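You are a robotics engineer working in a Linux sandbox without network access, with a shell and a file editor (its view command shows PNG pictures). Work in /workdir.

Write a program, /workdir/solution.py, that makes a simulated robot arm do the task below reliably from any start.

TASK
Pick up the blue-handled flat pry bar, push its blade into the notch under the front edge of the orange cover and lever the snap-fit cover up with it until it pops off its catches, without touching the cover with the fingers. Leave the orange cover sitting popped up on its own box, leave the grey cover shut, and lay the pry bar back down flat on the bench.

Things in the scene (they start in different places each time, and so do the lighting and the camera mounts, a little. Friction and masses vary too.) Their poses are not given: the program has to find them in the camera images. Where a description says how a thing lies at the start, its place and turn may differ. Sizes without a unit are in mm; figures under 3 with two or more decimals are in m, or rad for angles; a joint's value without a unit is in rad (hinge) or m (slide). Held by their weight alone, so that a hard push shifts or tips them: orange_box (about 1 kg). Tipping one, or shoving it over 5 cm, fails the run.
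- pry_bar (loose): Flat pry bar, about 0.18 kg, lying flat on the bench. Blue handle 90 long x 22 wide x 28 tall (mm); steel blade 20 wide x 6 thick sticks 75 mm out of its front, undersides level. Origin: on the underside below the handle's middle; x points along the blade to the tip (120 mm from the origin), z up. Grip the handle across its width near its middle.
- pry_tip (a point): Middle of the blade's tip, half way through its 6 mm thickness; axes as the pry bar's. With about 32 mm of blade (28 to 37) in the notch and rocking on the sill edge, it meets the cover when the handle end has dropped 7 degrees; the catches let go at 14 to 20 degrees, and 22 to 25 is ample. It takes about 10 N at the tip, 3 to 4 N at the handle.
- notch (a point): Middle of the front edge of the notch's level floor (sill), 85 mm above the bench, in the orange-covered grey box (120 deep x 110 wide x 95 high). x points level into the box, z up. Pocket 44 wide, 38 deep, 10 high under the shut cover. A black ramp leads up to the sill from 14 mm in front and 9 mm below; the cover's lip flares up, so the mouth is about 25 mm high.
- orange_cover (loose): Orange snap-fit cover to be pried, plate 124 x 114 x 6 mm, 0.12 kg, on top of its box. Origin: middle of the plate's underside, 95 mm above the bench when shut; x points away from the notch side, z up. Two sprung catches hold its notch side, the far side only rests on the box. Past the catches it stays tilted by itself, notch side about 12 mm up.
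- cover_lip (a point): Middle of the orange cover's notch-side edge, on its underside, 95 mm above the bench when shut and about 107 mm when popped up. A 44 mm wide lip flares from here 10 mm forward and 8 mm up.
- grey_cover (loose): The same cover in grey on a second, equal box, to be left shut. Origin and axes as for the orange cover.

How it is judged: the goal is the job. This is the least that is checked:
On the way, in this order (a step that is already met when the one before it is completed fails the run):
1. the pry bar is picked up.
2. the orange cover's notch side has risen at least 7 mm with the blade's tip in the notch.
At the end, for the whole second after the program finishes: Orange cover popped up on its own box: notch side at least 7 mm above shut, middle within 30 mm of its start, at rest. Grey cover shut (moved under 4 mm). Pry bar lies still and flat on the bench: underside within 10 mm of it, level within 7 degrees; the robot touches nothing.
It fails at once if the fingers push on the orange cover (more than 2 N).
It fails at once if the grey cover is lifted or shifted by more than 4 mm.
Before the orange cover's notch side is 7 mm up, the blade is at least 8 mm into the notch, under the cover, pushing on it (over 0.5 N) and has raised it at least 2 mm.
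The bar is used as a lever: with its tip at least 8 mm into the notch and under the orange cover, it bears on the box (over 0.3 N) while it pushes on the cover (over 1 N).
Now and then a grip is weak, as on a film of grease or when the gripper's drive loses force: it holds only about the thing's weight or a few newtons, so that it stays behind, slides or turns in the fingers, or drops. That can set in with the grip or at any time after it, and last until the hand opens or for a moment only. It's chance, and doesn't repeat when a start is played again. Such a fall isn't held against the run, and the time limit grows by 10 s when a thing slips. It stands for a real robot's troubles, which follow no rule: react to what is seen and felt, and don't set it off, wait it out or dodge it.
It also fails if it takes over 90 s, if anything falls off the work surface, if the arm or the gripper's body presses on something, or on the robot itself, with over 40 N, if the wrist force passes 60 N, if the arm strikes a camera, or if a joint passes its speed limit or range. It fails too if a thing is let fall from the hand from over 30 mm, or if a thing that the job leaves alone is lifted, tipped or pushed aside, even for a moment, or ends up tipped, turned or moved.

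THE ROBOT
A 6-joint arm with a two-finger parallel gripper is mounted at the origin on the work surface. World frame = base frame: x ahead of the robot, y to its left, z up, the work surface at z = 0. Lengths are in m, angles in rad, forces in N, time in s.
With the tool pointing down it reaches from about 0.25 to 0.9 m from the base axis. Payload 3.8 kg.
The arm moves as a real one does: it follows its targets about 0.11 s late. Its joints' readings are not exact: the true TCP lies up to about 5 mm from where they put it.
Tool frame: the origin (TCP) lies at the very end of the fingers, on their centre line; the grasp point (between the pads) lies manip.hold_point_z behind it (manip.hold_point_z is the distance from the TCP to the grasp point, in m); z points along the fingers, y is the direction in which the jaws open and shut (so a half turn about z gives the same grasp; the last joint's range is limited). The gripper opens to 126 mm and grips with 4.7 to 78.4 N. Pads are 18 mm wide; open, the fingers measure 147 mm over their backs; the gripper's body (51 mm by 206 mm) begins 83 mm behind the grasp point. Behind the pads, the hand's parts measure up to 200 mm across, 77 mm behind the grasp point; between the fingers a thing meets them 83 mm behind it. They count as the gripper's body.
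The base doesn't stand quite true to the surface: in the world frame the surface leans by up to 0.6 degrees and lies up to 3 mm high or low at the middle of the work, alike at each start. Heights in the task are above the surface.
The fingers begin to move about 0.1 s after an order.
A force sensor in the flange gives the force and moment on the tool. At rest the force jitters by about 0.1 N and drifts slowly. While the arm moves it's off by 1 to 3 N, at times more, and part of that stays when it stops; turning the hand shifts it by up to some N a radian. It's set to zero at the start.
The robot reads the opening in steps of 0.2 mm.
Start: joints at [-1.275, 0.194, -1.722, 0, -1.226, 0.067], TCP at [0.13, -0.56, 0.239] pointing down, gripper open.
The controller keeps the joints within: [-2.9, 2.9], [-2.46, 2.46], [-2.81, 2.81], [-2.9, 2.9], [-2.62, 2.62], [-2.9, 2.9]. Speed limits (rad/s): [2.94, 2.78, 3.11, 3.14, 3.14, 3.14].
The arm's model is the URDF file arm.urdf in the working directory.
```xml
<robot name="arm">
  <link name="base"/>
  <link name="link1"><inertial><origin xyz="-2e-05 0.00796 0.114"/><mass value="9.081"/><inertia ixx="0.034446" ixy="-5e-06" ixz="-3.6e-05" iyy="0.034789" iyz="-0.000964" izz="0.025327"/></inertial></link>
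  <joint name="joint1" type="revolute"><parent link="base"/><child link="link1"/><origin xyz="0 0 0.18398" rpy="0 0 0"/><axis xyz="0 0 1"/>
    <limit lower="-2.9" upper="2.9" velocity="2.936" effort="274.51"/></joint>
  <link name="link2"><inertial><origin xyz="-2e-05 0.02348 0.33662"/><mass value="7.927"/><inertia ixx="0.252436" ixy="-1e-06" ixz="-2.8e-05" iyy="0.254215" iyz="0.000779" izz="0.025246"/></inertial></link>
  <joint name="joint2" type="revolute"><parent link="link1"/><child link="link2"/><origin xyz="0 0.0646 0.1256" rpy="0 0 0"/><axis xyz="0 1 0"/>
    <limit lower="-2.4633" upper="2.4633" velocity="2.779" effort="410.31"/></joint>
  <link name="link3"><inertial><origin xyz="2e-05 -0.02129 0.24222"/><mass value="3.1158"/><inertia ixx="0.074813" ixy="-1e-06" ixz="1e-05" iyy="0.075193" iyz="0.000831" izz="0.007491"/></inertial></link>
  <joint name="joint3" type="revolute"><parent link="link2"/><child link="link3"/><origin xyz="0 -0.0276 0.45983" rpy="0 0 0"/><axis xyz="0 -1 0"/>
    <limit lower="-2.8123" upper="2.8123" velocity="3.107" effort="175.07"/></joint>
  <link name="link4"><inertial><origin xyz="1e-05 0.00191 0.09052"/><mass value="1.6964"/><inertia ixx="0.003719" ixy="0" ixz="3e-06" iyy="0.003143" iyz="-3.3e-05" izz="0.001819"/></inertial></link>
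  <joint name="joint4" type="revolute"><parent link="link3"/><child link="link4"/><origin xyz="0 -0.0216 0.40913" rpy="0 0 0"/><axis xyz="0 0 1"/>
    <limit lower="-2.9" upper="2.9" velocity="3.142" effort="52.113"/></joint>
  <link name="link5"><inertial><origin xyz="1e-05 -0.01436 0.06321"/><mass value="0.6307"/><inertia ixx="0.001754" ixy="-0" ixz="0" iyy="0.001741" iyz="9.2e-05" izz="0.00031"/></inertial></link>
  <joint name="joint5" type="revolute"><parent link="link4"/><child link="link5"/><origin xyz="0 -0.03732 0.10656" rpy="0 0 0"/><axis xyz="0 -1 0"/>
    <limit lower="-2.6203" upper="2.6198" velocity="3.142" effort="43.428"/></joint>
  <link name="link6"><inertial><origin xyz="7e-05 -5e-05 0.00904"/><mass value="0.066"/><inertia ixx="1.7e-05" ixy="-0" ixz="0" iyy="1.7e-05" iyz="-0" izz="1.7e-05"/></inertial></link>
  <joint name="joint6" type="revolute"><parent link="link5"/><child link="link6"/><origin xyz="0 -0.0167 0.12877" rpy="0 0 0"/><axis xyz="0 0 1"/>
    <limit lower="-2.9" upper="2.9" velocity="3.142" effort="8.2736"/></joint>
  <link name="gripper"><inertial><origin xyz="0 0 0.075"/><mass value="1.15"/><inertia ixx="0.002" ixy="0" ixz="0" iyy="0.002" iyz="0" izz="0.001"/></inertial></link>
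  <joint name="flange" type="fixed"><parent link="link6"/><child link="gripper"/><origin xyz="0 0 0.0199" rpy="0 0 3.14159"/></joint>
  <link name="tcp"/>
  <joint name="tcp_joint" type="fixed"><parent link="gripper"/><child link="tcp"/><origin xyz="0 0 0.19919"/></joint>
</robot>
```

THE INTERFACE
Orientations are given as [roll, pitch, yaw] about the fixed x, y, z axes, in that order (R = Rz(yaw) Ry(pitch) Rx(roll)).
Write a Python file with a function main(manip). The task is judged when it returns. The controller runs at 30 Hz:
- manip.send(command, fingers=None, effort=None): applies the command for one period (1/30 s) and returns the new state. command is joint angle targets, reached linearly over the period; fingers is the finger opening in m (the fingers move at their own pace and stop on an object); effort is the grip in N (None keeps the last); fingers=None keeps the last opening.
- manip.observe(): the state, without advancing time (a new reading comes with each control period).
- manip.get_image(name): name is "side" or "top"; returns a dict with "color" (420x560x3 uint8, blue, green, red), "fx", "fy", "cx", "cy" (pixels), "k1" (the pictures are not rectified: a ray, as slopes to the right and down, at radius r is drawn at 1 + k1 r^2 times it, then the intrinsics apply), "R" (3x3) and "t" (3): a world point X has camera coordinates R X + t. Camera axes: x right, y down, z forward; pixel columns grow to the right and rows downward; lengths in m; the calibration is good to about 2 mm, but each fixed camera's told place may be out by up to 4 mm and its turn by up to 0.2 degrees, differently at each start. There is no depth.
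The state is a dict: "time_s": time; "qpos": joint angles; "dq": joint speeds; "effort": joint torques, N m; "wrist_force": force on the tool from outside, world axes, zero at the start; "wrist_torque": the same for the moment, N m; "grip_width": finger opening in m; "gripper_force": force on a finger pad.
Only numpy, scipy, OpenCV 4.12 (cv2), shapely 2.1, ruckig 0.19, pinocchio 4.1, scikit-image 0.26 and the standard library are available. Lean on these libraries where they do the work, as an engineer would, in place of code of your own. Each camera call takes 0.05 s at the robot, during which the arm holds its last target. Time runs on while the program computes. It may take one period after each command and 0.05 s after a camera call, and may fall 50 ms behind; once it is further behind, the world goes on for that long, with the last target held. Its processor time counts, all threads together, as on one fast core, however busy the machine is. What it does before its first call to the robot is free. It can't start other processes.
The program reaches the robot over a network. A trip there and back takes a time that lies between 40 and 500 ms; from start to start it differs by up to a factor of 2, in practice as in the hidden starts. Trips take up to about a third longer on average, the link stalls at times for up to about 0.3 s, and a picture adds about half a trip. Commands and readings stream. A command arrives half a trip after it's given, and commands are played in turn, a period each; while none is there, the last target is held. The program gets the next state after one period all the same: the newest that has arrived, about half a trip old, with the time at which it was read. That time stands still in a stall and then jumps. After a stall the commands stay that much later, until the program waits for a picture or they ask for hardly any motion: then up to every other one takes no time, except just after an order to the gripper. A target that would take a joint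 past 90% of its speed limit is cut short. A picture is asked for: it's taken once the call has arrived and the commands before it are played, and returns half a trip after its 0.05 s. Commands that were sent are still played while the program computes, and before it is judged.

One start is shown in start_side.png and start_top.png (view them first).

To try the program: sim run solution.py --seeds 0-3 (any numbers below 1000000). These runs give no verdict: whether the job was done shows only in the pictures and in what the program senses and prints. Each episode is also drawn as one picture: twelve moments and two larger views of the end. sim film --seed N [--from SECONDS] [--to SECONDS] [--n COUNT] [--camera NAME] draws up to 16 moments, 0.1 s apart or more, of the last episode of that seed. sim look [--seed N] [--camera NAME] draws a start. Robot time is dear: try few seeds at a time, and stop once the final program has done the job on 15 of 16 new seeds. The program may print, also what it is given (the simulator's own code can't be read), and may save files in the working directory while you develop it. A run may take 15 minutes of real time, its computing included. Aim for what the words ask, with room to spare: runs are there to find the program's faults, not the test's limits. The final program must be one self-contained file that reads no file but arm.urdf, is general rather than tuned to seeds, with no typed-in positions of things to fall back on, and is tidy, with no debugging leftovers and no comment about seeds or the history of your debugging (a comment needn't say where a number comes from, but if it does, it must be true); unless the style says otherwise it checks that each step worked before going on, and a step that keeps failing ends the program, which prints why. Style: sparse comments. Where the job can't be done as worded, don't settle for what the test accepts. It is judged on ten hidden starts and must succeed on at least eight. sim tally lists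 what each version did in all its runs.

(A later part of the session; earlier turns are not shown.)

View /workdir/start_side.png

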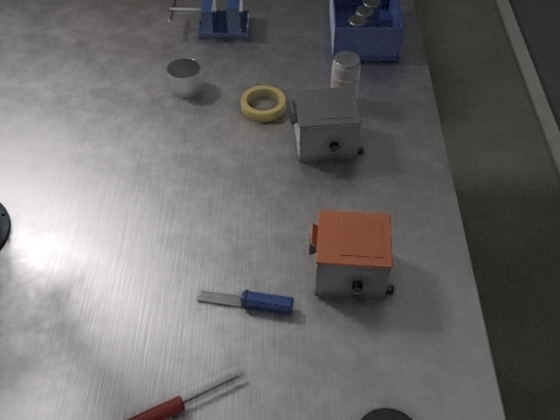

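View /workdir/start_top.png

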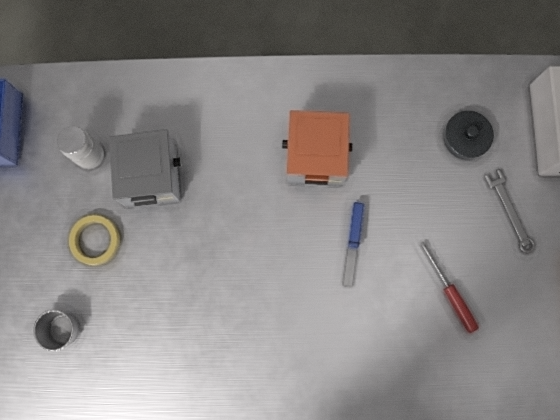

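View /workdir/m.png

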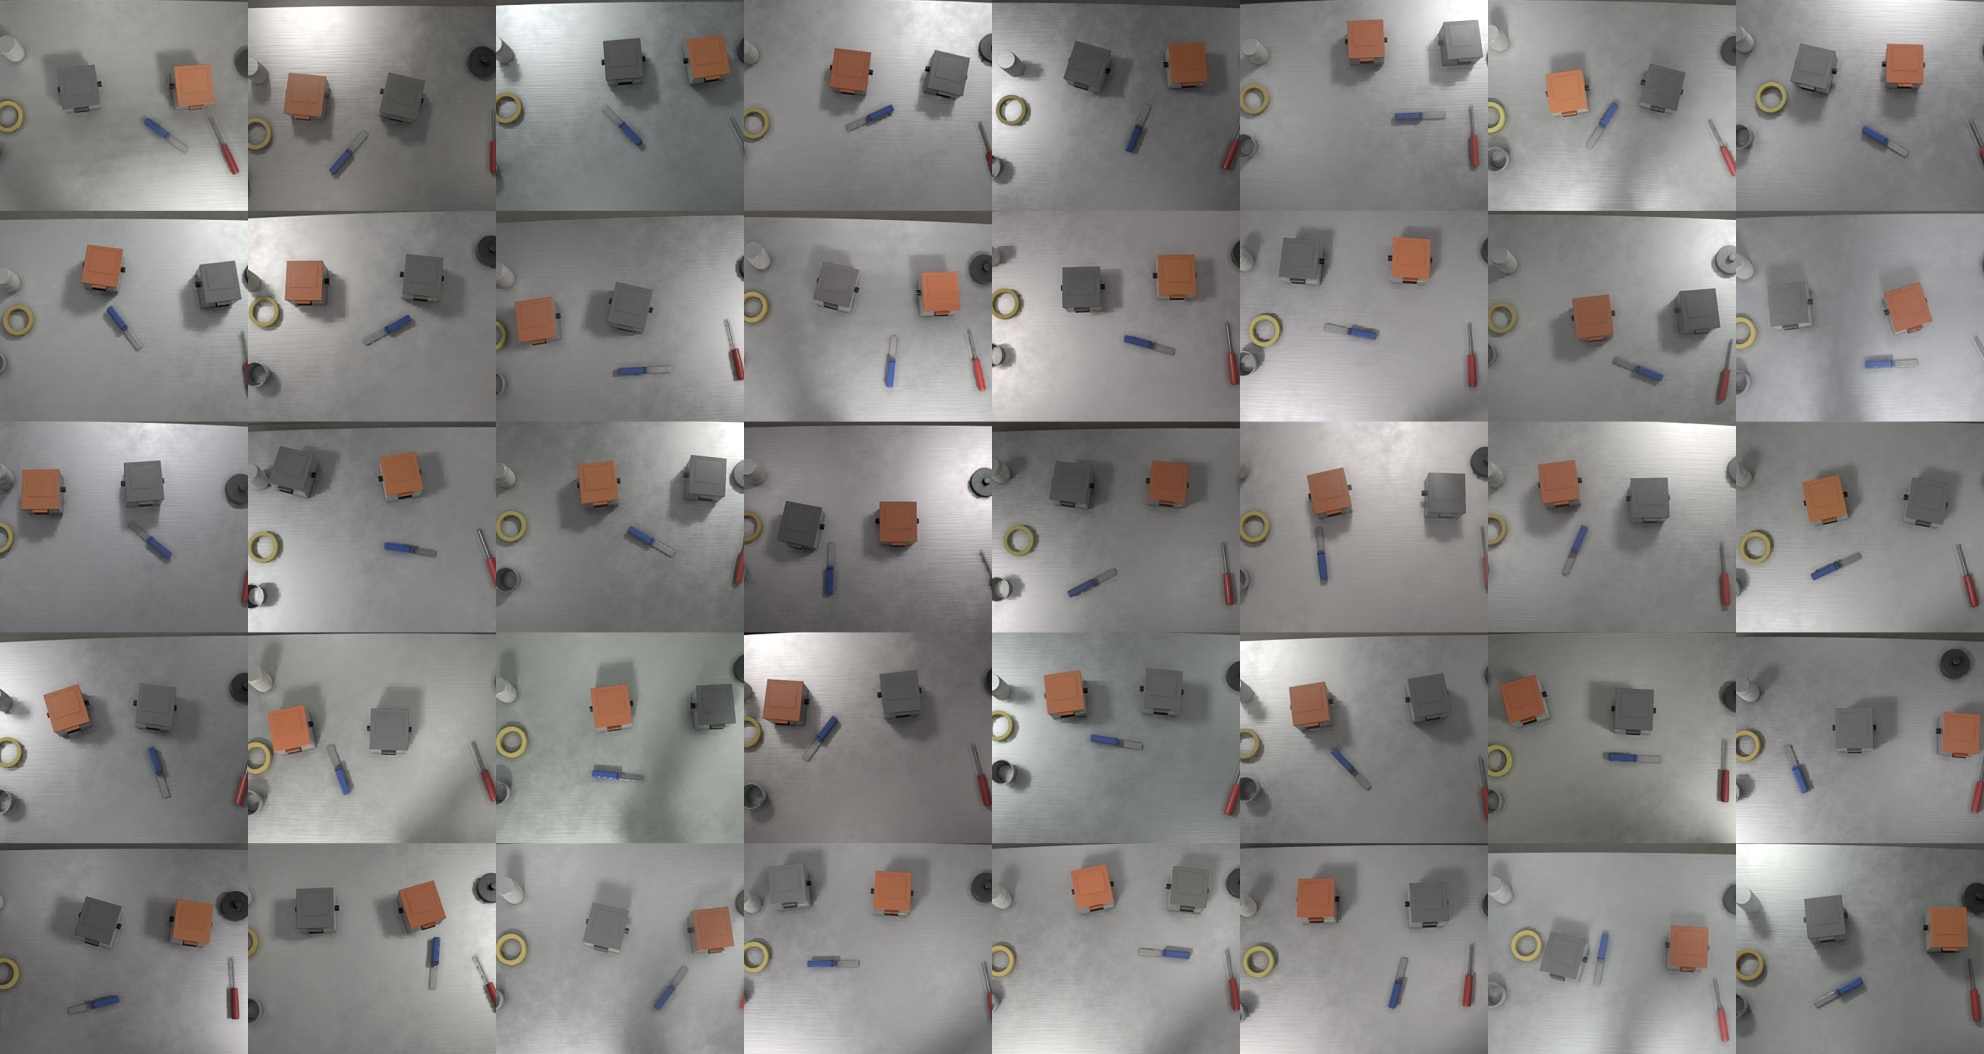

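```bash
cd /workdir; cat > p0_head.py <<'E'
"""Pry the orange snap-fit cover up with the pry bar, then lay the bar back on the bench."""
import itertools

import cv2
import numpy as np
import pinocchio as pin
from scipy.ndimage import map_coordinates
from scipy.optimize import least_squares
from scipy.spatial.transform import Rotation
from shapely import MultiPoint

cv2.setNumThreads(1)

DT = 1 / 30
HANDLE = np.array([[-0.045, -0.011, 0], [0.045, 0.011, 0.028]])
BLADE = np.array([[0.045, -0.010, 0], [0.120, 0.010, 0.006]])
PLATE = np.array([[-0.062, -0.057, 0], [0.062, 0.057, 0.006]])
COVER_Z = 0.095
COVER_TOP = 0.101


class Failure(Exception):
    pass


def pose(x=0.0, y=0.0, z=0.0, roll=0.0, pitch=0.0, yaw=0.0):
    T = np.eye(4)
    T[:3, :3] = pin.rpy.rpyToMatrix(float(roll), float(pitch), float(yaw))
    T[:3, 3] = x, y, z
    return T


def apply(T, points):
    return np.asarray(points) @ T[:3, :3].T + T[:3, 3]


def heading(T):
    return np.arctan2(T[1, 0], T[0, 0])


def wrap(angle):
    return (angle + np.pi) % (2 * np.pi) - np.pi


def corners(block):
    return np.array(list(itertools.product(*np.transpose(block))))

E
cat > p1_vision.py <<'E'

# ---------------------------------------------------------------- vision

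class View:
    """One picture with its calibration and its colour maps."""

    def __init__(self, shot, shift=np.zeros(3)):
        self.R = np.asarray(shot["R"])
        self.eye = -self.R.T @ np.asarray(shot["t"]) + shift
        self.focal = np.array([shot["fx"], shot["fy"]])
        self.centre = np.array([shot["cx"], shot["cy"]])
        self.k1 = shot["k1"]
        image = shot["color"].astype(np.float32)
        tint = np.median(image[::6, ::6].reshape(-1, 3), axis=0)
        b, g, r = cv2.split(cv2.GaussianBlur(image * (tint.mean() / tint), (0, 0), 0.6))
        grey = (b + g + r) / 3
        self.light = np.log(grey + 10)
        self.blue, self.orange = b - (r + g) / 2, r - b
        self.is_blue = (self.blue > 0.22 * grey + 4) & (b > g)
        self.is_orange = (self.orange > 0.25 * grey + 4) & (g - b > 0.1 * (r - b)) & (g - b < 0.6 * (r - b))

    def project(self, points):
        p = (points - self.eye) @ self.R.T
        ray = p[..., :2] / p[..., 2:]
        return ray * (1 + self.k1 * (ray ** 2).sum(-1, keepdims=True)) * self.focal + self.centre

    def rays(self, pixels):
        drawn = ray = (pixels - self.centre) / self.focal
        for _ in range(6):
            ray = drawn / (1 + self.k1 * (ray ** 2).sum(-1, keepdims=True))
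        return np.concatenate([ray, np.ones_like(ray[..., :1])], -1) @ self.R

    def on_plane(self, pixels, z):
        rays = self.rays(pixels)
        return self.eye + rays * (z - self.eye[2]) / rays[..., 2:]

    def sample(self, layer, points):
        return read(layer, self.project(points))

    def hidden(self, points, blocks):
        """Which points lie behind any of the (pose, block) pairs."""
        out = np.zeros(points.shape[:-1], bool)
        for T, block in blocks:
            back = np.linalg.inv(T)
            start = apply(back, points)
            way = apply(back, self.eye) - start + 1e-12
            a, b = (block[0] - start) / way, (block[1] - start) / way
            out |= np.maximum(np.minimum(a, b).max(-1), 0) < np.maximum(a, b).min(-1)
        return out


def read(layer, pixels):
    return map_coordinates(layer, [pixels[..., 1], pixels[..., 0]], np.float32, order=1, mode="nearest")


def blobs(view, mask, z):
    """The outlines of a mask's patches, laid on the plane at height z."""
    found, _ = cv2.findContours(mask.astype(np.uint8), cv2.RETR_EXTERNAL, cv2.CHAIN_APPROX_NONE)
    return [view.on_plane(c[:, 0].astype(float), z)[:, :2].astype(np.float32) for c in found if len(c) > 30]


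def outline(view, T, block, spacing=0.004):
    """Points of the block (own frame) along its silhouette, with outward normals in the picture."""
    own = corners(block)
    pixels = view.project(apply(T, own))
    ring = cv2.convexHull(pixels.astype(np.float32), returnPoints=False)[:, 0]
    points, normals = [], []
    for i, j in zip(ring, np.roll(ring, -1)):
        count = max(int(np.linalg.norm(own[j] - own[i]) / spacing), 2)
        share = (np.arange(1, count) / count)[:, None]
        along = pixels[j] - pixels[i]
        normal = np.array([along[1], -along[0]]) / (np.linalg.norm(along) + 1e-9)
        points.append(own[i] + share * (own[j] - own[i]))
        normals.append(np.tile(normal * np.sign(normal @ (pixels[i] - pixels.mean(0))), (count - 1, 1)))
    return np.vstack(points), np.vstack(normals)


def fit_outline(views, colour, block, place, start, slack, blocks=(), keep=None):
    """Fit place(parameters) so that the block's silhouette lies on the colour's edges.

    slack is how far each parameter is expected to lie from start. Returns the parameters and the
    number of edge points that agree with them.
    """
    start = now = np.array(start, float)
    for reach in (6, 3.5, 2.5):
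        T, pairs = place(now), []
        steps = np.arange(-reach, reach + 0.1, 0.5)
        middles = (steps[1:] + steps[:-1]) / 2
        for view in views:
            points, normals = outline(view, T, block)
            world = apply(T, points)
            pixels = view.project(world)
            profile = read(getattr(view, colour), pixels[:, None] + steps[:, None] * normals[:, None])
            fall = -np.diff(profile)
            weight = np.maximum(fall - 0.4 * fall.max(1, keepdims=True), 0) + 1e-9
            edge = weight @ middles / weight.sum(1)
            inside, outside = profile[:, :4].max(1), profile[:, -1]
            good = (inside > 12) & (inside - outside > 10) & (outside > -20) & ~view.hidden(world, blocks)
            if keep:
                good &= keep(points)
            pairs.append((view, points[good], normals[good], (pixels + edge[:, None] * normals)[good]))

        def misses(p):
            at = place(p)
            return np.concatenate([((v.project(apply(at, x)) - e) * n).sum(1) for v, x, n, e in pairs])

        now = least_squares(lambda p: np.r_[misses(p), 0.5 * (p - start) / slack], now, loss="soft_l1",
                            f_scale=0.4, x_scale=slack, max_nfev=8).x
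    return now, int((np.abs(misses(now)) < 1).sum())


def cover_pose(p):
    """From x, y, yaw and the rise of the notch side."""
    rise = p[3] if len(p) > 3 else 0.0
    return pose(p[0], p[1], COVER_Z, yaw=p[2]) @ pose(z=rise / 2, pitch=rise / 0.124)


def fit_cover(views, start, slack, blocks=()):
    return fit_outline(views, "orange", PLATE, cover_pose, start, np.array(slack), blocks,
                       keep=lambda x: (x[:, 0] > -0.061) | (np.abs(x[:, 1]) > 0.034))


def find_orange_cover(top):
    mask = cv2.morphologyEx(top.is_orange.astype(np.uint8), cv2.MORPH_OPEN, np.ones((5, 5)))
    guesses = []
    for ring in blobs(top, mask, COVER_TOP):
        centre, size, angle = cv2.minAreaRect(ring)
        if 0.1 < min(size) and max(size) < 0.15:
            guesses += [[*centre, wrap(np.radians(angle) + k * np.pi / 2)] for k in range(4)]
    lip = np.array([[-0.067, y, 0.007] for y in np.linspace(-0.016, 0.016, 9)])
    fits = [fit_cover([top], guess, [0.02, 0.02, 0.2]) for guess in guesses]
    fits = [p for p, support in fits if support > 50]
    if not fits:
        raise Failure("the orange cover is not to be seen")
    return max(fits, key=lambda p: top.sample(top.orange, apply(cover_pose(p), lip)).mean())


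def plan_grid(z, cell, x=(0.15, 0.95), y=(-0.5, 0.5)):
    xs, ys = np.meshgrid(np.arange(*x, cell), np.arange(*y, cell), indexing="ij")
    return np.dstack([xs, ys, np.full_like(xs, z)])


def find_grey_cover(views, orange):
    """The plate-sized rectangle of edges at cover height, in both pictures, that is not the orange one."""
    cell = 0.003
    grid = plan_grid(COVER_TOP, cell)
    plans = [cv2.GaussianBlur(v.sample(v.light, grid), (0, 0), 0.7) for v in views]
    free = (np.linalg.norm(grid[..., :2] - orange[:2], axis=-1) > 0.13).astype(np.float32)
    size = free.shape[::-1]
    half_x, half_y = np.round(PLATE[1, :2] / cell).astype(int)
    best = (-1, None)
    for degrees in range(-45, 45, 3):
        turn = cv2.getRotationMatrix2D((size[0] / 2, size[1] / 2), -degrees, 1)
        score = 0
        for plan in plans:
            turned = cv2.warpAffine(plan, turn, size, borderMode=cv2.BORDER_REPLICATE)
            for axis, half, window in ((0, half_x, (2 * half_y - 3, 1)), (1, half_y, (1, 2 * half_x - 3))):
                slope = np.clip(cv2.Sobel(turned, cv2.CV_32F, axis, 1 - axis), -0.4, 0.4)
                line = np.sqrt(np.abs(cv2.blur(slope, window)))
                line = cv2.blur(cv2.dilate(line, np.ones((2, 2))), (2, 2), anchor=(0, 0))
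                score = score + np.roll(line, half, axis) + np.roll(line, -half, axis)
        _, peak, _, at = cv2.minMaxLoc(score * cv2.warpAffine(free, turn, size))
        if peak > best[0]:
            column, row = cv2.invertAffineTransform(turn) @ [*at, 1]
            best = (peak, [*(grid[0, 0, :2] + cell * np.array([row, column])), np.radians(degrees)])
    return np.array(best[1])


def blade_evidence(view, T, blocks=()):
    """How strongly both long edges of the blade show at bar pose T."""
    x = np.linspace(0.052, 0.116, 22)[:, None]
    y = np.linspace(-0.017, 0.017, 29)[None]
    points = apply(T, np.dstack(np.broadcast_arrays(x, y, 0.004)))
    seen = ~view.hidden(points[:, 14], blocks)
    if seen.sum() < 5:
        return 0.0
    profile = np.median(view.sample(view.light, points[seen]), axis=0)
    ridge = np.abs(profile[2:] - profile[:-2])
    return float(np.sqrt(ridge[2:9].max() * ridge[-9:-2].max()))


def find_bar(top):
    """Pose of the bar lying on the bench, or None."""
    mask = cv2.morphologyEx(top.is_blue.astype(np.uint8), cv2.MORPH_CLOSE, np.ones((3, 3)))
    best = (0, None)
    for ring in blobs(top, mask, 0.018):
        centre, size, angle = cv2.minAreaRect(ring)
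        if not (0.07 < max(size) < 0.115 and 0.014 < min(size) < 0.045):
            continue
        yaw = np.radians(angle) + (size[1] > size[0]) * np.pi / 2
        p, support = fit_outline([top], "blue", HANDLE, lambda p: pose(p[0], p[1], yaw=p[2]),
                                 [*centre, yaw], np.array([0.02, 0.02, 0.3]))
        if support > max(best[0], 20):
            best = (support, p)
    if best[1] is None:
        return None
    x, y, yaw = best[1]
    return max((pose(x, y, yaw=yaw + k * np.pi) for k in (0, 1)), key=lambda T: blade_evidence(top, T))

E
cat p0_head.py p1_vision.py > vis.py
cat > t2.py <<'E'
from vis import *
import pickle,glob,time
np.set_printoptions(precision=4,suppress=True,linewidth=200)
D=[pickle.load(open(f,'rb')) for f in sorted(glob.glob('data/g_*'))]
def draw(im,v,T,b,c,s=1):
    P=v.project(apply(T,corners(b)))*s+(s-1)/2
    for i in range(8):
        for j in (1,2,4):
            if not i&j: cv2.line(im,tuple((P[i]*16).astype(int).tolist()),tuple((P[i|j]*16).astype(int).tolist()),c,1,cv2.LINE_AA,4)
if __name__=='__main__':
  out=[]
  for d in D:
    t0=time.process_time()
    top,side=View(d['top']),View(d['side']);t1=time.process_time()
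    o=find_orange_cover(top);t2=time.process_time();os_,n=fit_cover([side],o,[.02,.02,.2])
    o2,_=fit_cover([View(d['top2'])],o,[.02,.02,.2]);t3=time.process_time()
    g=find_grey_cover([top,side],o);t4=time.process_time();B=find_bar(top)
    p=[*B[:2,3],heading(B)]
    ps,n2=fit_outline([side],'blue',HANDLE,lambda p:pose(p[0],p[1],yaw=p[2]),p,np.array([.02,.02,.3]))
    print(o,(os_-o)*1e3,n,(o2-o)*1e3,'bar',(ps-p)*1e3,n2,np.array([blade_evidence(top,B),blade_evidence(top,B@pose(yaw=np.pi))]),np.diff([t0,t1,t2,t3,t4]).round(2))
    im=d['top']['color'].copy()
    draw(im,top,cover_pose(o),PLATE,(0,255,0));draw(im,top,cover_pose(g),PLATE,(0,255,255));draw(im,top,B,HANDLE,(0,255,0));draw(im,top,B,BLADE,(0,0,255))
    out.append(im[50:380,40:480])
  cv2.imwrite('m.png',np.vstack([np.hstack(out[i:i+4]) for i in (0,4,8)]))
E
python3 t2.py
```

View /workdir/m.png

```text
[ 0.5647 -0.1528  0.2768] [ 3.3579 -9.7899 -4.2564] 97 [-0.0094 -0.0103 -0.0605] bar [  2.6209  -8.1138 178.2803] 42 [0.1153 0.0047] [0.02 0.03 0.02 0.09]
[ 0.7037  0.2316 -0.1067] [-2.5913  3.0011 -0.5878] 99 [-0.0011  0.0082 -0.2799] bar [ -2.6283   5.217  107.8064] 32 [0.0686 0.0074] [0.01 0.03 0.01 0.08]
[ 0.7195 -0.2356  0.1114] [-1.5446  0.1015  0.3643] 75 [-0.0007 -0.0176  0.1321] bar [  -0.0751    3.0654 -213.9783] 34 [0.1408 0.0077] [0.01 0.02 0.01 0.09]
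[ 0.7192  0.0995 -0.1447] [-5.1769 -0.4755  0.9291] 99 [ 0.0178 -0.0009  0.1747] bar [  -0.1021   -0.6041 -199.744 ] 25 [0.0925 0.0029] [0.01 0.02 0.01 0.09]
[ 0.618  -0.0973 -0.0246] [ 1.07   -0.0866  8.9163] 99 [ 0.0132  0.0067 -0.1822] bar [  0.7983  -0.4565 -89.5383] 31 [0.1048 0.0083] [0.01 0.02 0.01 0.09]
[ 0.7074  0.0909 -0.1166] [0.4704 1.7916 7.2539] 99 [-0.008   0.015  -0.2132] bar [  -1.4021    2.4255 -138.9005] 38 [0.0753 0.0051] [0.01 0.02 0.01 0.09]
[0.5847 0.0828 0.0193] [ 3.4421  4.5268 -1.5951] 99 [ 0.0073 -0.0071 -0.3044] bar [ 4.3047  5.5114 -6.6749] 54 [0.1184 0.0115] [0.01 0.02 0.01 0.08]
[ 0.7588 -0.0982 -0.0462] [-0.4353  2.9681 -2.7779] 99 [-0.003   0.0024  0.2111] bar [-1.5166  2.6857 44.4663] 51 [0.0691 0.0084] [0.01 0.02 0.01 0.09]
[0.6814 0.2563 0.203 ] [-2.4979 -3.111  -0.0889] 99 [0.0113 0.011  0.3672] bar [ -1.2552  -1.1962 169.507 ] 35 [0.1037 0.0052] [0.01 0.02 0.01 0.08]
[ 0.7302 -0.1035  0.197 ] [-8.2921  0.5993  4.2511] 97 [-0.0085  0.0124 -0.3858] bar [0. 0. 0.] 0 [0.0967 0.0073] [0.01 0.02 0.01 0.08]
[ 0.7443  0.1512 -0.136 ] [5.4494 4.3672 0.8631] 99 [-0.0018  0.005   0.0854] bar [   2.6467    4.2336 -126.7728] 44 [0.1103 0.0023] [0.01 0.02 0.01 0.08]
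[ 0.6574  0.1066 -0.0858] [-1.808   9.5779  3.1868] 99 [0.0209 0.0101 0.1624] bar [ -1.2825   3.9257 124.12  ] 26 [0.0871 0.0039] [0.01 0.02 0.01 0.08]
```

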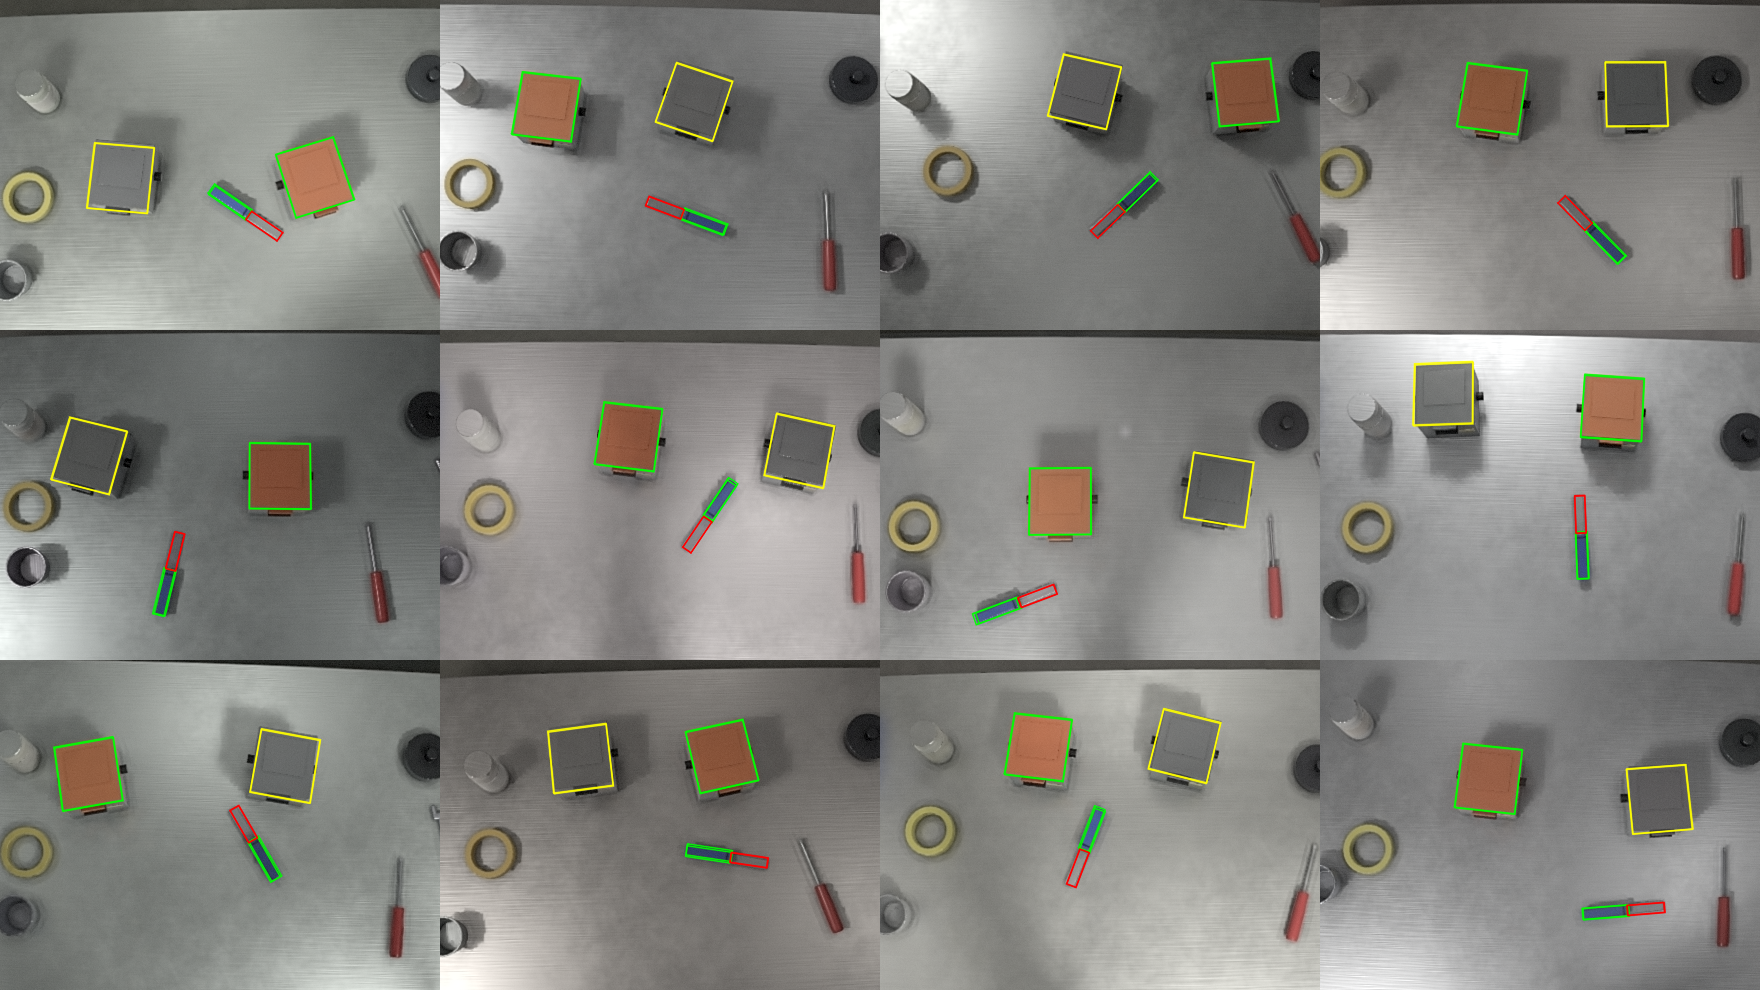

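```bash
cd /workdir; cat > t3.py <<'E'
from t2 import *
out=[]
for d in D[:6]:
    top,side=View(d['top']),View(d['side']);B=find_bar(top);col=[]
    o=find_orange_cover(top);os_,n=fit_cover([side],o,[.02,.02,.2])
    side=View(d['side'],np.r_[(o-os_)[:2],0])
    for v,n in((top,'top'),(side,'side')):
        c=v.project(apply(B,[.02,0,.01])).round().astype(int)*7
        for src in (d[n]['color'],cv2.cvtColor(np.clip(v.blue*3+40,0,255).astype('u1'),8)):
            im=cv2.resize(src,None,fx=7,fy=7,interpolation=cv2.INTER_CUBIC)
            draw(im,v,B,HANDLE,(0,255,0),7);draw(im,v,B,BLADE,(0,0,255),7)
            col.append(cv2.resize(im[c[1]-280:c[1]+280,c[0]-280:c[0]+280],(330,330),interpolation=cv2.INTER_AREA))
    out.append(np.vstack(col))
cv2.imwrite('m.png',np.hstack(out))
E
python3 t3.py
```

View /workdir/m.png

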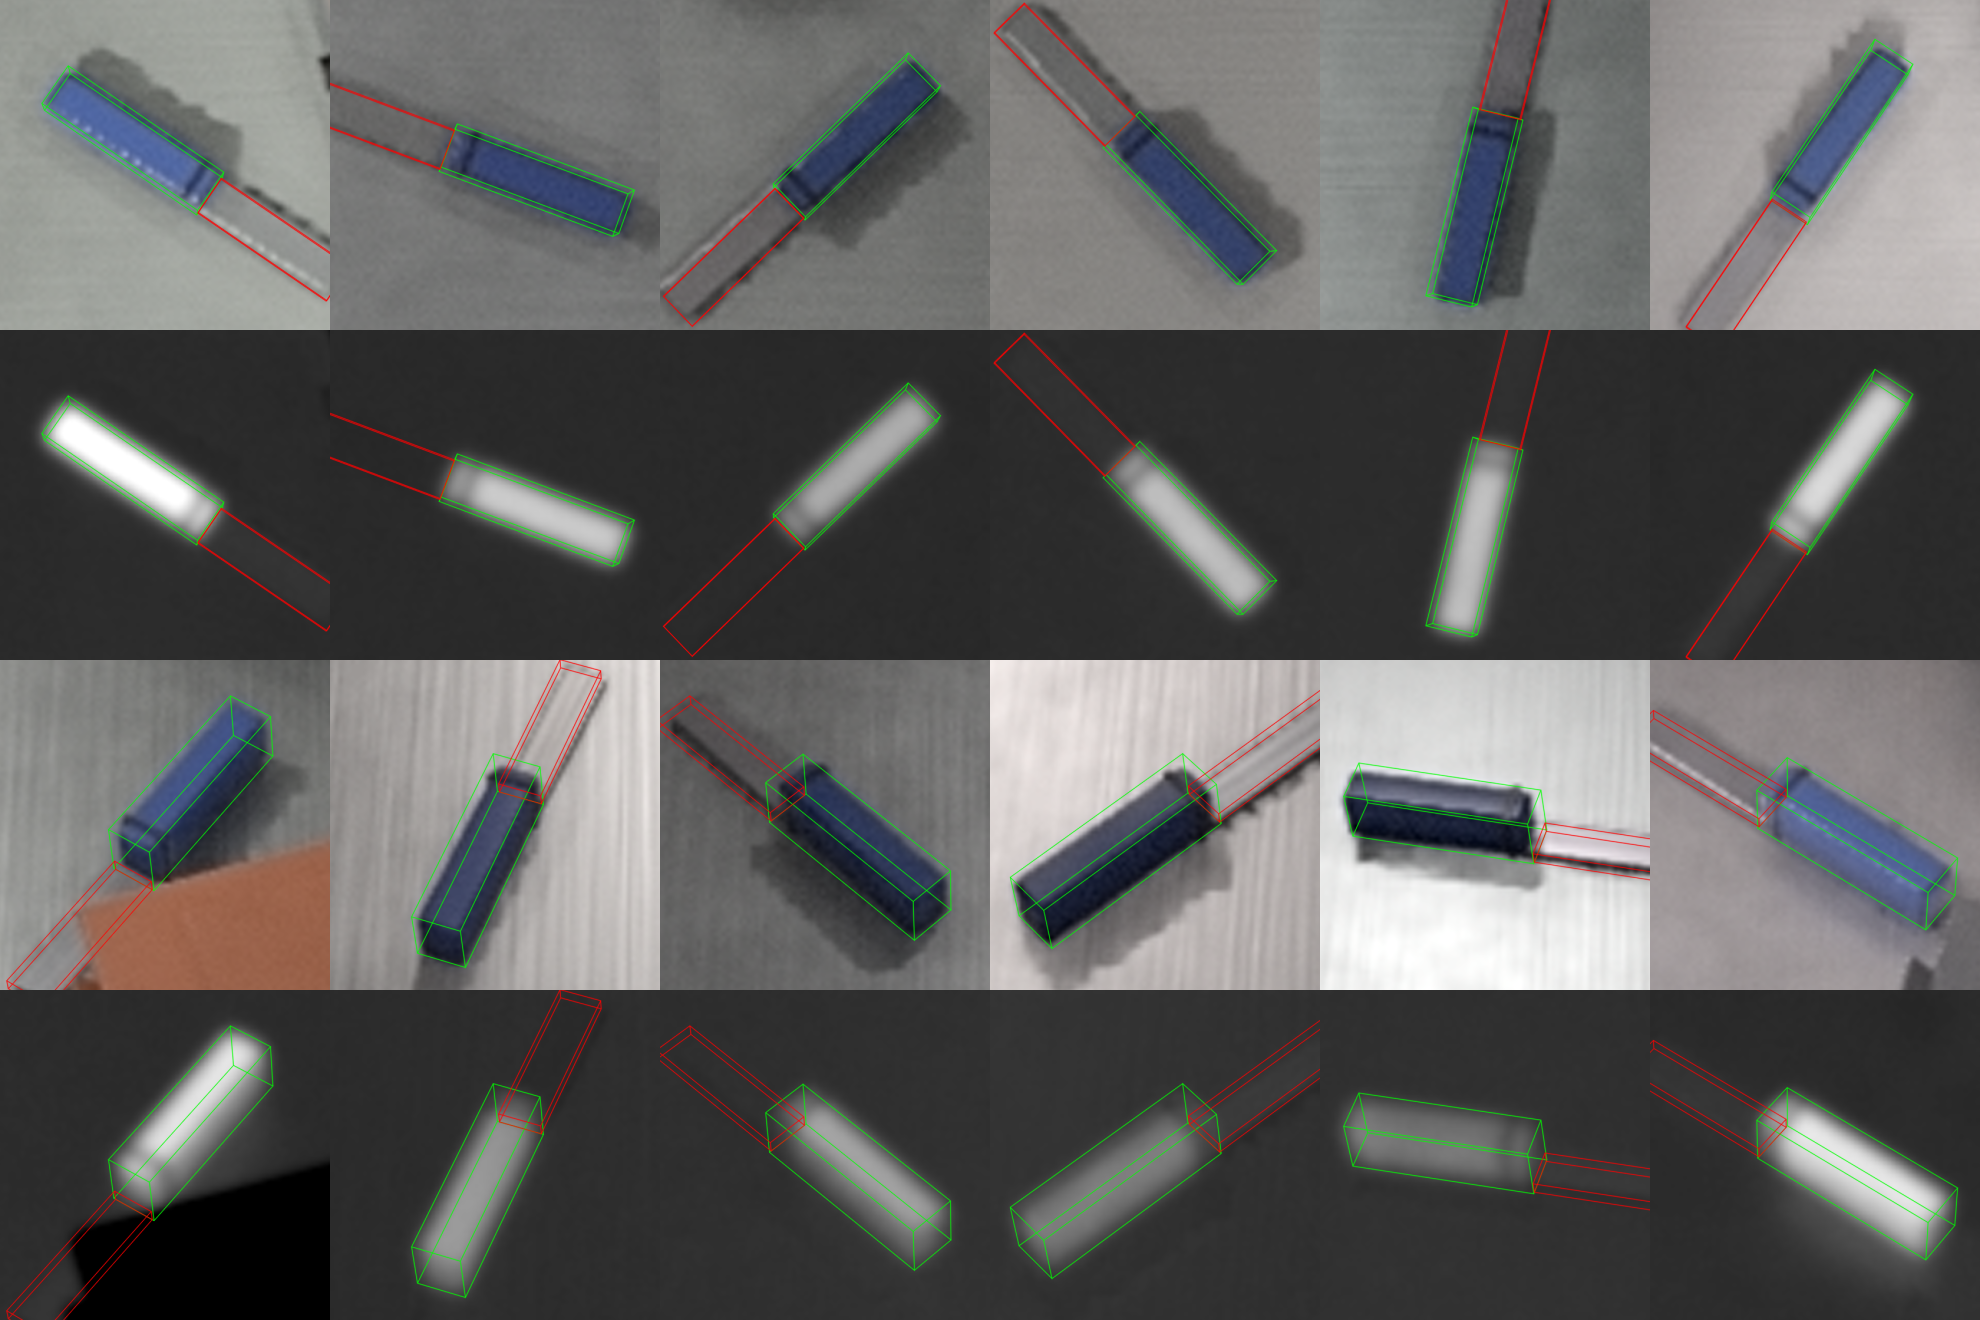

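```bash
cd /workdir; python3 - <<'E'
s=open('p1_vision.py').read()
s=s.replace('''            at = place(p)
            return np.concatenate([((v.project(apply(at, x)) - e) * n).sum(1) for v, x, n, e in pairs])
''','''            at = place(p)
            gaps = [((v.project(apply(at, x)) - e) * n).sum(1) for v, x, n, e in pairs]
            # Rounded edges and blur shrink a silhouette evenly.
            return np.concatenate([g - np.clip(g.sum() / max(len(g), 1), 0, 1.5) for g in gaps])
''')
s=s.replace("self.blue, self.orange = b - (r + g) / 2, r - b","self.blue, self.orange = (b - (r + g) / 2) * 150 / (grey + 50), r - b").replace("(self.blue > 0.22 * grey + 4)","(self.blue > 24)")
open('p1_vision.py','w').write(s)
E
cat p0_head.py p1_vision.py > vis.py; python3 t2.py
cat > p2_arm.py <<'E'

# ---------------------------------------------------------------- arm

def blend(A, B, share):
    """The pose a share of the straight way from A to B."""
    T = np.eye(4)
    T[:3, :3] = A[:3, :3] @ pin.exp3(share * pin.log3(A[:3, :3].T @ B[:3, :3]))
    T[:3, 3] = A[:3, 3] + share * (B[:3, 3] - A[:3, 3])
    return T


def ease(seconds):
    t = np.linspace(0, 1, max(int(np.ceil(seconds / DT)), 2) + 1)[1:]
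    return t ** 3 * (10 - 15 * t + 6 * t * t)


class Arm:
    def __init__(self, manip):
        self.manip = manip
        self.model = pin.buildModelFromUrdf("arm.urdf")
        self.data = self.model.createData()
        self.tcp = self.model.getFrameId("tcp")
        self.state = manip.observe()
        self.q = np.array(self.state["qpos"])
        self.history = [self.state]

    def fk(self, q):
        pin.framesForwardKinematics(self.model, self.data, np.asarray(q))
        return self.data.oMf[self.tcp].homogeneous.copy()

    def ik(self, T, q):
        q = np.array(q)
        for _ in range(60):
            now = self.fk(q)
            error = np.r_[T[:3, 3] - now[:3, 3], pin.log3(T[:3, :3] @ now[:3, :3].T)]
            if np.abs(error).max() < 1e-6:
                return q
            J = pin.computeFrameJacobian(self.model, self.data, q, self.tcp, pin.LOCAL_WORLD_ALIGNED)
            step = np.linalg.solve(J.T @ J + 1e-6 * np.eye(6), J.T @ error)
            q += step / max(1, np.abs(step).max() / 0.4)
        raise Failure("a pose is out of reach")

    def joints_for(self, T):
        """Elbow-up joints for a pose, the last joint wrapped to a half turn either way."""
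        bearing = np.arctan2(T[1, 3], T[0, 3])
        q = self.ik(T, [bearing, 0.1, -1.9, 0, -1.15, wrap(bearing - heading(T))])
        q[5] = wrap(q[5])
        return q

    def send(self, q, **grip):
        self.q = q
        self.state = self.manip.send(q, **grip)
        self.history.append(self.state)

    def wait(self, seconds):
        for _ in range(round(seconds / DT)):
            self.send(self.q)

    def line(self, T, speed=0.2, turn=1.0):
        start = self.fk(self.q)
        length = np.linalg.norm(T[:3, 3] - start[:3, 3])
        angle = np.linalg.norm(pin.log3(start[:3, :3].T @ T[:3, :3]))
        for s in ease(max(1.9 * length / speed, 1.9 * angle / turn, 0.3)):
            self.send(self.ik(blend(start, T, s), self.q))

    def swing(self, q, speed=1.5):
        start = self.q
        for s in ease(max(1.9 * np.abs(q - start).max() / speed, 0.5)):
            self.send(start + s * (q - start))
E
cat > exp_main.py <<'E'
import pickle,time
def main(manip):
    np.set_printoptions(precision=4,suppress=True,linewidth=200)
    a=Arm(manip);shots={};marks=[]
    def snap(k):
        shots[k]={n:manip.get_image(n) for n in('top','side')};shots[k]['q']=a.q;marks.append((k,len(a.history)))
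    def mark(k): marks.append((k,len(a.history)))
    cmds=[a.q];orig=a.send
    def send(q,**g): orig(q,**g);cmds.append(q)
    a.send=send
    def creep(d,v,lim,thr):
        f0=np.mean([s['wrist_force'] for s in a.history[-6:]],0);T=a.fk(a.q);d=np.array(d)
        for i in range(int(lim/v/DT)):
            T[:3,3]+=d*v*DT;a.send(a.ik(T,a.q))
            if -(a.state['wrist_force']-f0)@d>thr: break
        return a.fk(a.state['qpos'])
    try:
        snap('start');top,side=View(shots['start']['top']),View(shots['start']['side'])
        o=find_orange_cover(top);B=find_bar(top);N=cover_pose(o)@pose(-.06,0,-.01)
        print(a.fk(a.q))
        opts=[pose(z=.008,roll=np.pi,yaw=k*np.pi) for k in(0,1)]
        G=min(opts,key=lambda G:max(abs(a.joints_for(B@G)[5]),abs(a.joints_for(N@pose(-.14)@G)[5])))
        a.send(a.q,fingers=.055);a.swing(a.joints_for(pose(z=.14)@B@G));a.line(B@G);a.wait(.5);snap('open')
        a.send(a.q,fingers=0,effort=70);a.wait(1.2);mark('shut')
        a.line(pose(z=.13)@B@G);a.wait(.8);mark('up')
        a.swing(a.joints_for(N@pose(-.15,0,.045)@G));a.wait(.6);snap('hover')
        a.line(N@pose(-.105,.038,.045)@G);a.line(N@pose(-.105,.038,.026)@G);a.wait(.8);mark('probe')
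        T=creep([0,0,-1],.005,.02,2);a.wait(.8);mark('probed');print('touch',np.linalg.inv(N)@T[:,3])
        creep([0,0,1],.005,.008,20);a.wait(.3);mark('rel')
        dz=(np.linalg.inv(N)@T[:,3])[2]-.024+.0003
        a.line(N@pose(-.15,0.038,.03)@G);a.line(N@pose(-.145,0,.002+dz)@G);a.wait(.6);snap('pre')
        a.wait(.3);mark('ins');T=creep(N[:3,0],.012,.075,2.5);a.wait(.6);mark('wall');x=(np.linalg.inv(N)@a.fk(a.q)[:,3])[0];print('wall',np.linalg.inv(N)@T[:,3],x)
        H=pose(x-.006,0,dz-.0005)@G
        a.line(N@H,.02);a.wait(.6);snap('in');a.wait(.2);mark('pry')
        for s in np.linspace(0,1,120): a.send(a.ik(N@pose(pitch=-np.radians(24)*s)@H,a.q))
        a.wait(.6);snap('pried')
        for s in ease(1.5): a.send(a.ik(N@pose(z=.002*s,pitch=-np.radians(24)*(1-s))@H,a.q))
        mark('out');a.line(N@pose(-.145,0,.003+dz)@G,.08);a.wait(.6);snap('after')
        a.line(N@pose(-.17,0,.045)@G);a.swing(a.joints_for(pose(z=.13)@B@G));a.line(pose(z=.008)@B@G);a.wait(.6);mark('down')
        creep([0,0,-1],.008,.02,3);a.wait(.5);a.send(a.q,fingers=.055);a.wait(.8);mark('open2');a.line(pose(z=.14)@B@G);a.wait(.5);snap('end')
    finally:
        pickle.dump(dict(shots=shots,marks=marks,h=a.history,cmds=cmds,N=N,B=B,G=G),open(f'data/e_{time.time_ns()}.pkl','wb'))
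E
cat p0_head.py p1_vision.py p2_arm.py exp_main.py > exp.py
python3 - <<'E'
from exp import *
class M:
    def observe(s): return dict(qpos=[-1.275, 0.194, -1.722, 0, -1.226, 0.067])
a=Arm(M());print(a.fk(a.q).round(3)); print(a.fk([0,.1,-1.9,0,-1.15,0]).round(2), a.fk([0,.1,-1.9,0,-1.15,.5]).round(2))
E
```

```text
[ 0.5651 -0.1527  0.2764] [  3.6853 -10.1222  -2.6764] 99 [-0.0143 -0.012   0.2017] bar [ 3.8025 -8.9161 34.1927] 55 [0.137  0.0067] [0.01 0.03 0.02 0.08]
[ 0.7041  0.2315 -0.1062] [-2.7198  2.8845 -0.7915] 98 [-0.0039  0.007  -0.0176] bar [-1.8298  0.2654 25.9782] 59 [0.083  0.0081] [0.01 0.02 0.01 0.08]
[ 0.7199 -0.2356  0.1115] [-0.7056 -0.4837 -1.1296] 99 [ 0.0042 -0.0164  0.2692] bar [  0.5983  -0.0016 -41.2023] 62 [0.1515 0.0069] [0.01 0.03 0.01 0.08]
[ 0.7196  0.0994 -0.1442] [-5.1137 -0.7351  0.4522] 99 [ 0.0115 -0.0027  0.1512] bar [-5.3385 -1.7422 22.4998] 55 [0.1405 0.0063] [0.01 0.02 0.01 0.09]
[ 0.6184 -0.0973 -0.0245] [ 1.3501 -0.3727  6.6841] 99 [ 0.0099  0.0093 -0.1036] bar [-2.233   1.3087  1.2911] 61 [0.1296 0.0077] [0.01 0.02 0.01 0.09]
[ 0.708   0.0908 -0.1161] [0.1973 1.7161 5.593 ] 99 [-0.0089  0.0143 -0.0504] bar [ -0.2932  -0.4829 -16.5115] 62 [0.1016 0.0061] [0.01 0.02 0.01 0.09]
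[0.5849 0.0828 0.019 ] [3.7277 4.3081 0.3815] 99 [ 0.0068 -0.0068 -0.2607] bar [ 4.036   6.1856 17.6314] 62 [0.1179 0.0105] [0.01 0.02 0.01 0.09]
[ 0.7596 -0.0983 -0.0455] [-0.5666  2.6574 -1.6164] 99 [-0.0084 -0.0033  0.196 ] bar [-1.5194  1.4246 13.7199] 62 [0.0906 0.0078] [0.01 0.03 0.01 0.09]
[0.6818 0.2563 0.2037] [-2.3343 -3.2169  0.3687] 99 [0.0013 0.01   0.4405] bar [-0.9605 -3.5176 -0.0613] 59 [0.1098 0.0066] [0.01 0.02 0.01 0.08]
[ 0.7307 -0.1034  0.1978] [-7.935   0.3641  6.2804] 99 [ 0.0119  0.0169 -0.2333] bar [-9.1858 -1.6243 13.031 ] 28 [0.1008 0.0066] [0.01 0.02 0.01 0.08]
[ 0.7448  0.1511 -0.1354] [5.2029 4.3531 0.2918] 99 [-0.0157  0.0088  0.0651] bar [  3.8304   2.0455 -10.7432] 62 [0.1125 0.0024] [0.01 0.02 0.01 0.08]
[ 0.6577  0.1066 -0.0861] [-1.7177  9.4308  2.7969] 99 [0.0184 0.0059 0.0678] bar [-2.8204  6.3206 16.6011] 40 [0.1176 0.0034] [0.01 0.02 0.01 0.09]
[[ 0.227 -0.974 -0.     0.13 ]
 [-0.974 -0.227  0.    -0.56 ]
 [-0.     0.    -1.     0.238]
 [ 0.     0.     0.     1.   ]]
[[ 1.    0.   -0.01  0.51]
 [ 0.   -1.    0.   -0.04]
 [-0.01 -0.   -1.    0.2 ]
 [ 0.    0.    0.    1.  ]] [[ 0.88 -0.48 -0.01  0.51]
 [-0.48 -0.88  0.   -0.04]
 [-0.01  0.   -1.    0.2 ]
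 [ 0.    0.    0.    1.  ]]
```

```bash
cd /workdir; time sim run exp.py --seeds 0-2
```

```text
seed 0: ran (48.38 s)
  peaks (forces smoothed over 0.04 s; joint_speed as a share of its limit): {'wrist_N': 8.23, 'joint_speed': 0.5}
  printed:
    [[ 0.2268 -0.9739 -0.0004  0.1303]
     [-0.9739 -0.2268  0.0016 -0.5595]
     [-0.0016  0.     -1.      0.2377]
     [ 0.      0.      0.      1.    ]]
    touch [-0.1044  0.0388  0.0319  1.    ]
    wall [-0.0815 -0.      0.0182  1.    ] -0.07460006658210239
seed 1: ran (50.34 s)
  peaks (forces smoothed over 0.04 s; joint_speed as a share of its limit): {'wrist_N': 55.33, 'joint_speed': 0.47}
  printed:
    [[ 0.2268 -0.9739 -0.0004  0.1303]
     [-0.9739 -0.2268  0.0016 -0.5595]
     [-0.0016  0.     -1.      0.2377]
     [ 0.      0.      0.      1.    ]]
    touch [-0.1048  0.0381  0.0247  1.    ]
    wall [-0.1153  0.0002  0.0109  1.    ] -0.1113999874209371
seed 2: stopped at 45.53 s: the force at the wrist passed 60 N (45.53 s)
  peaks (forces smoothed over 0.04 s; joint_speed as a share of its limit): {'wrist_N': 61.35, 'joint_speed': 0.46}
  printed:
    [[ 0.2268 -0.9739 -0.0004  0.1303]
     [-0.9739 -0.2268  0.0016 -0.5595]
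     [-0.0016  0.     -1.      0.2377]
     [ 0.      0.      0.      1.    ]]
    touch [-0.105   0.0382  0.0262  1.    ]
    wall [-0.0845 -0.0002  0.0123  1.    ] -0.07900003724784044
seed 0 drawn, picture: /workdir/pics/film_15_0.png
seed 1 drawn, picture: /workdir/pics/film_15_1.png
seed 2 drawn, picture: /workdir/pics/film_15_2.png
3 run

real	0m40.178s
user	0m0.018s
sys	0m0.004s
```

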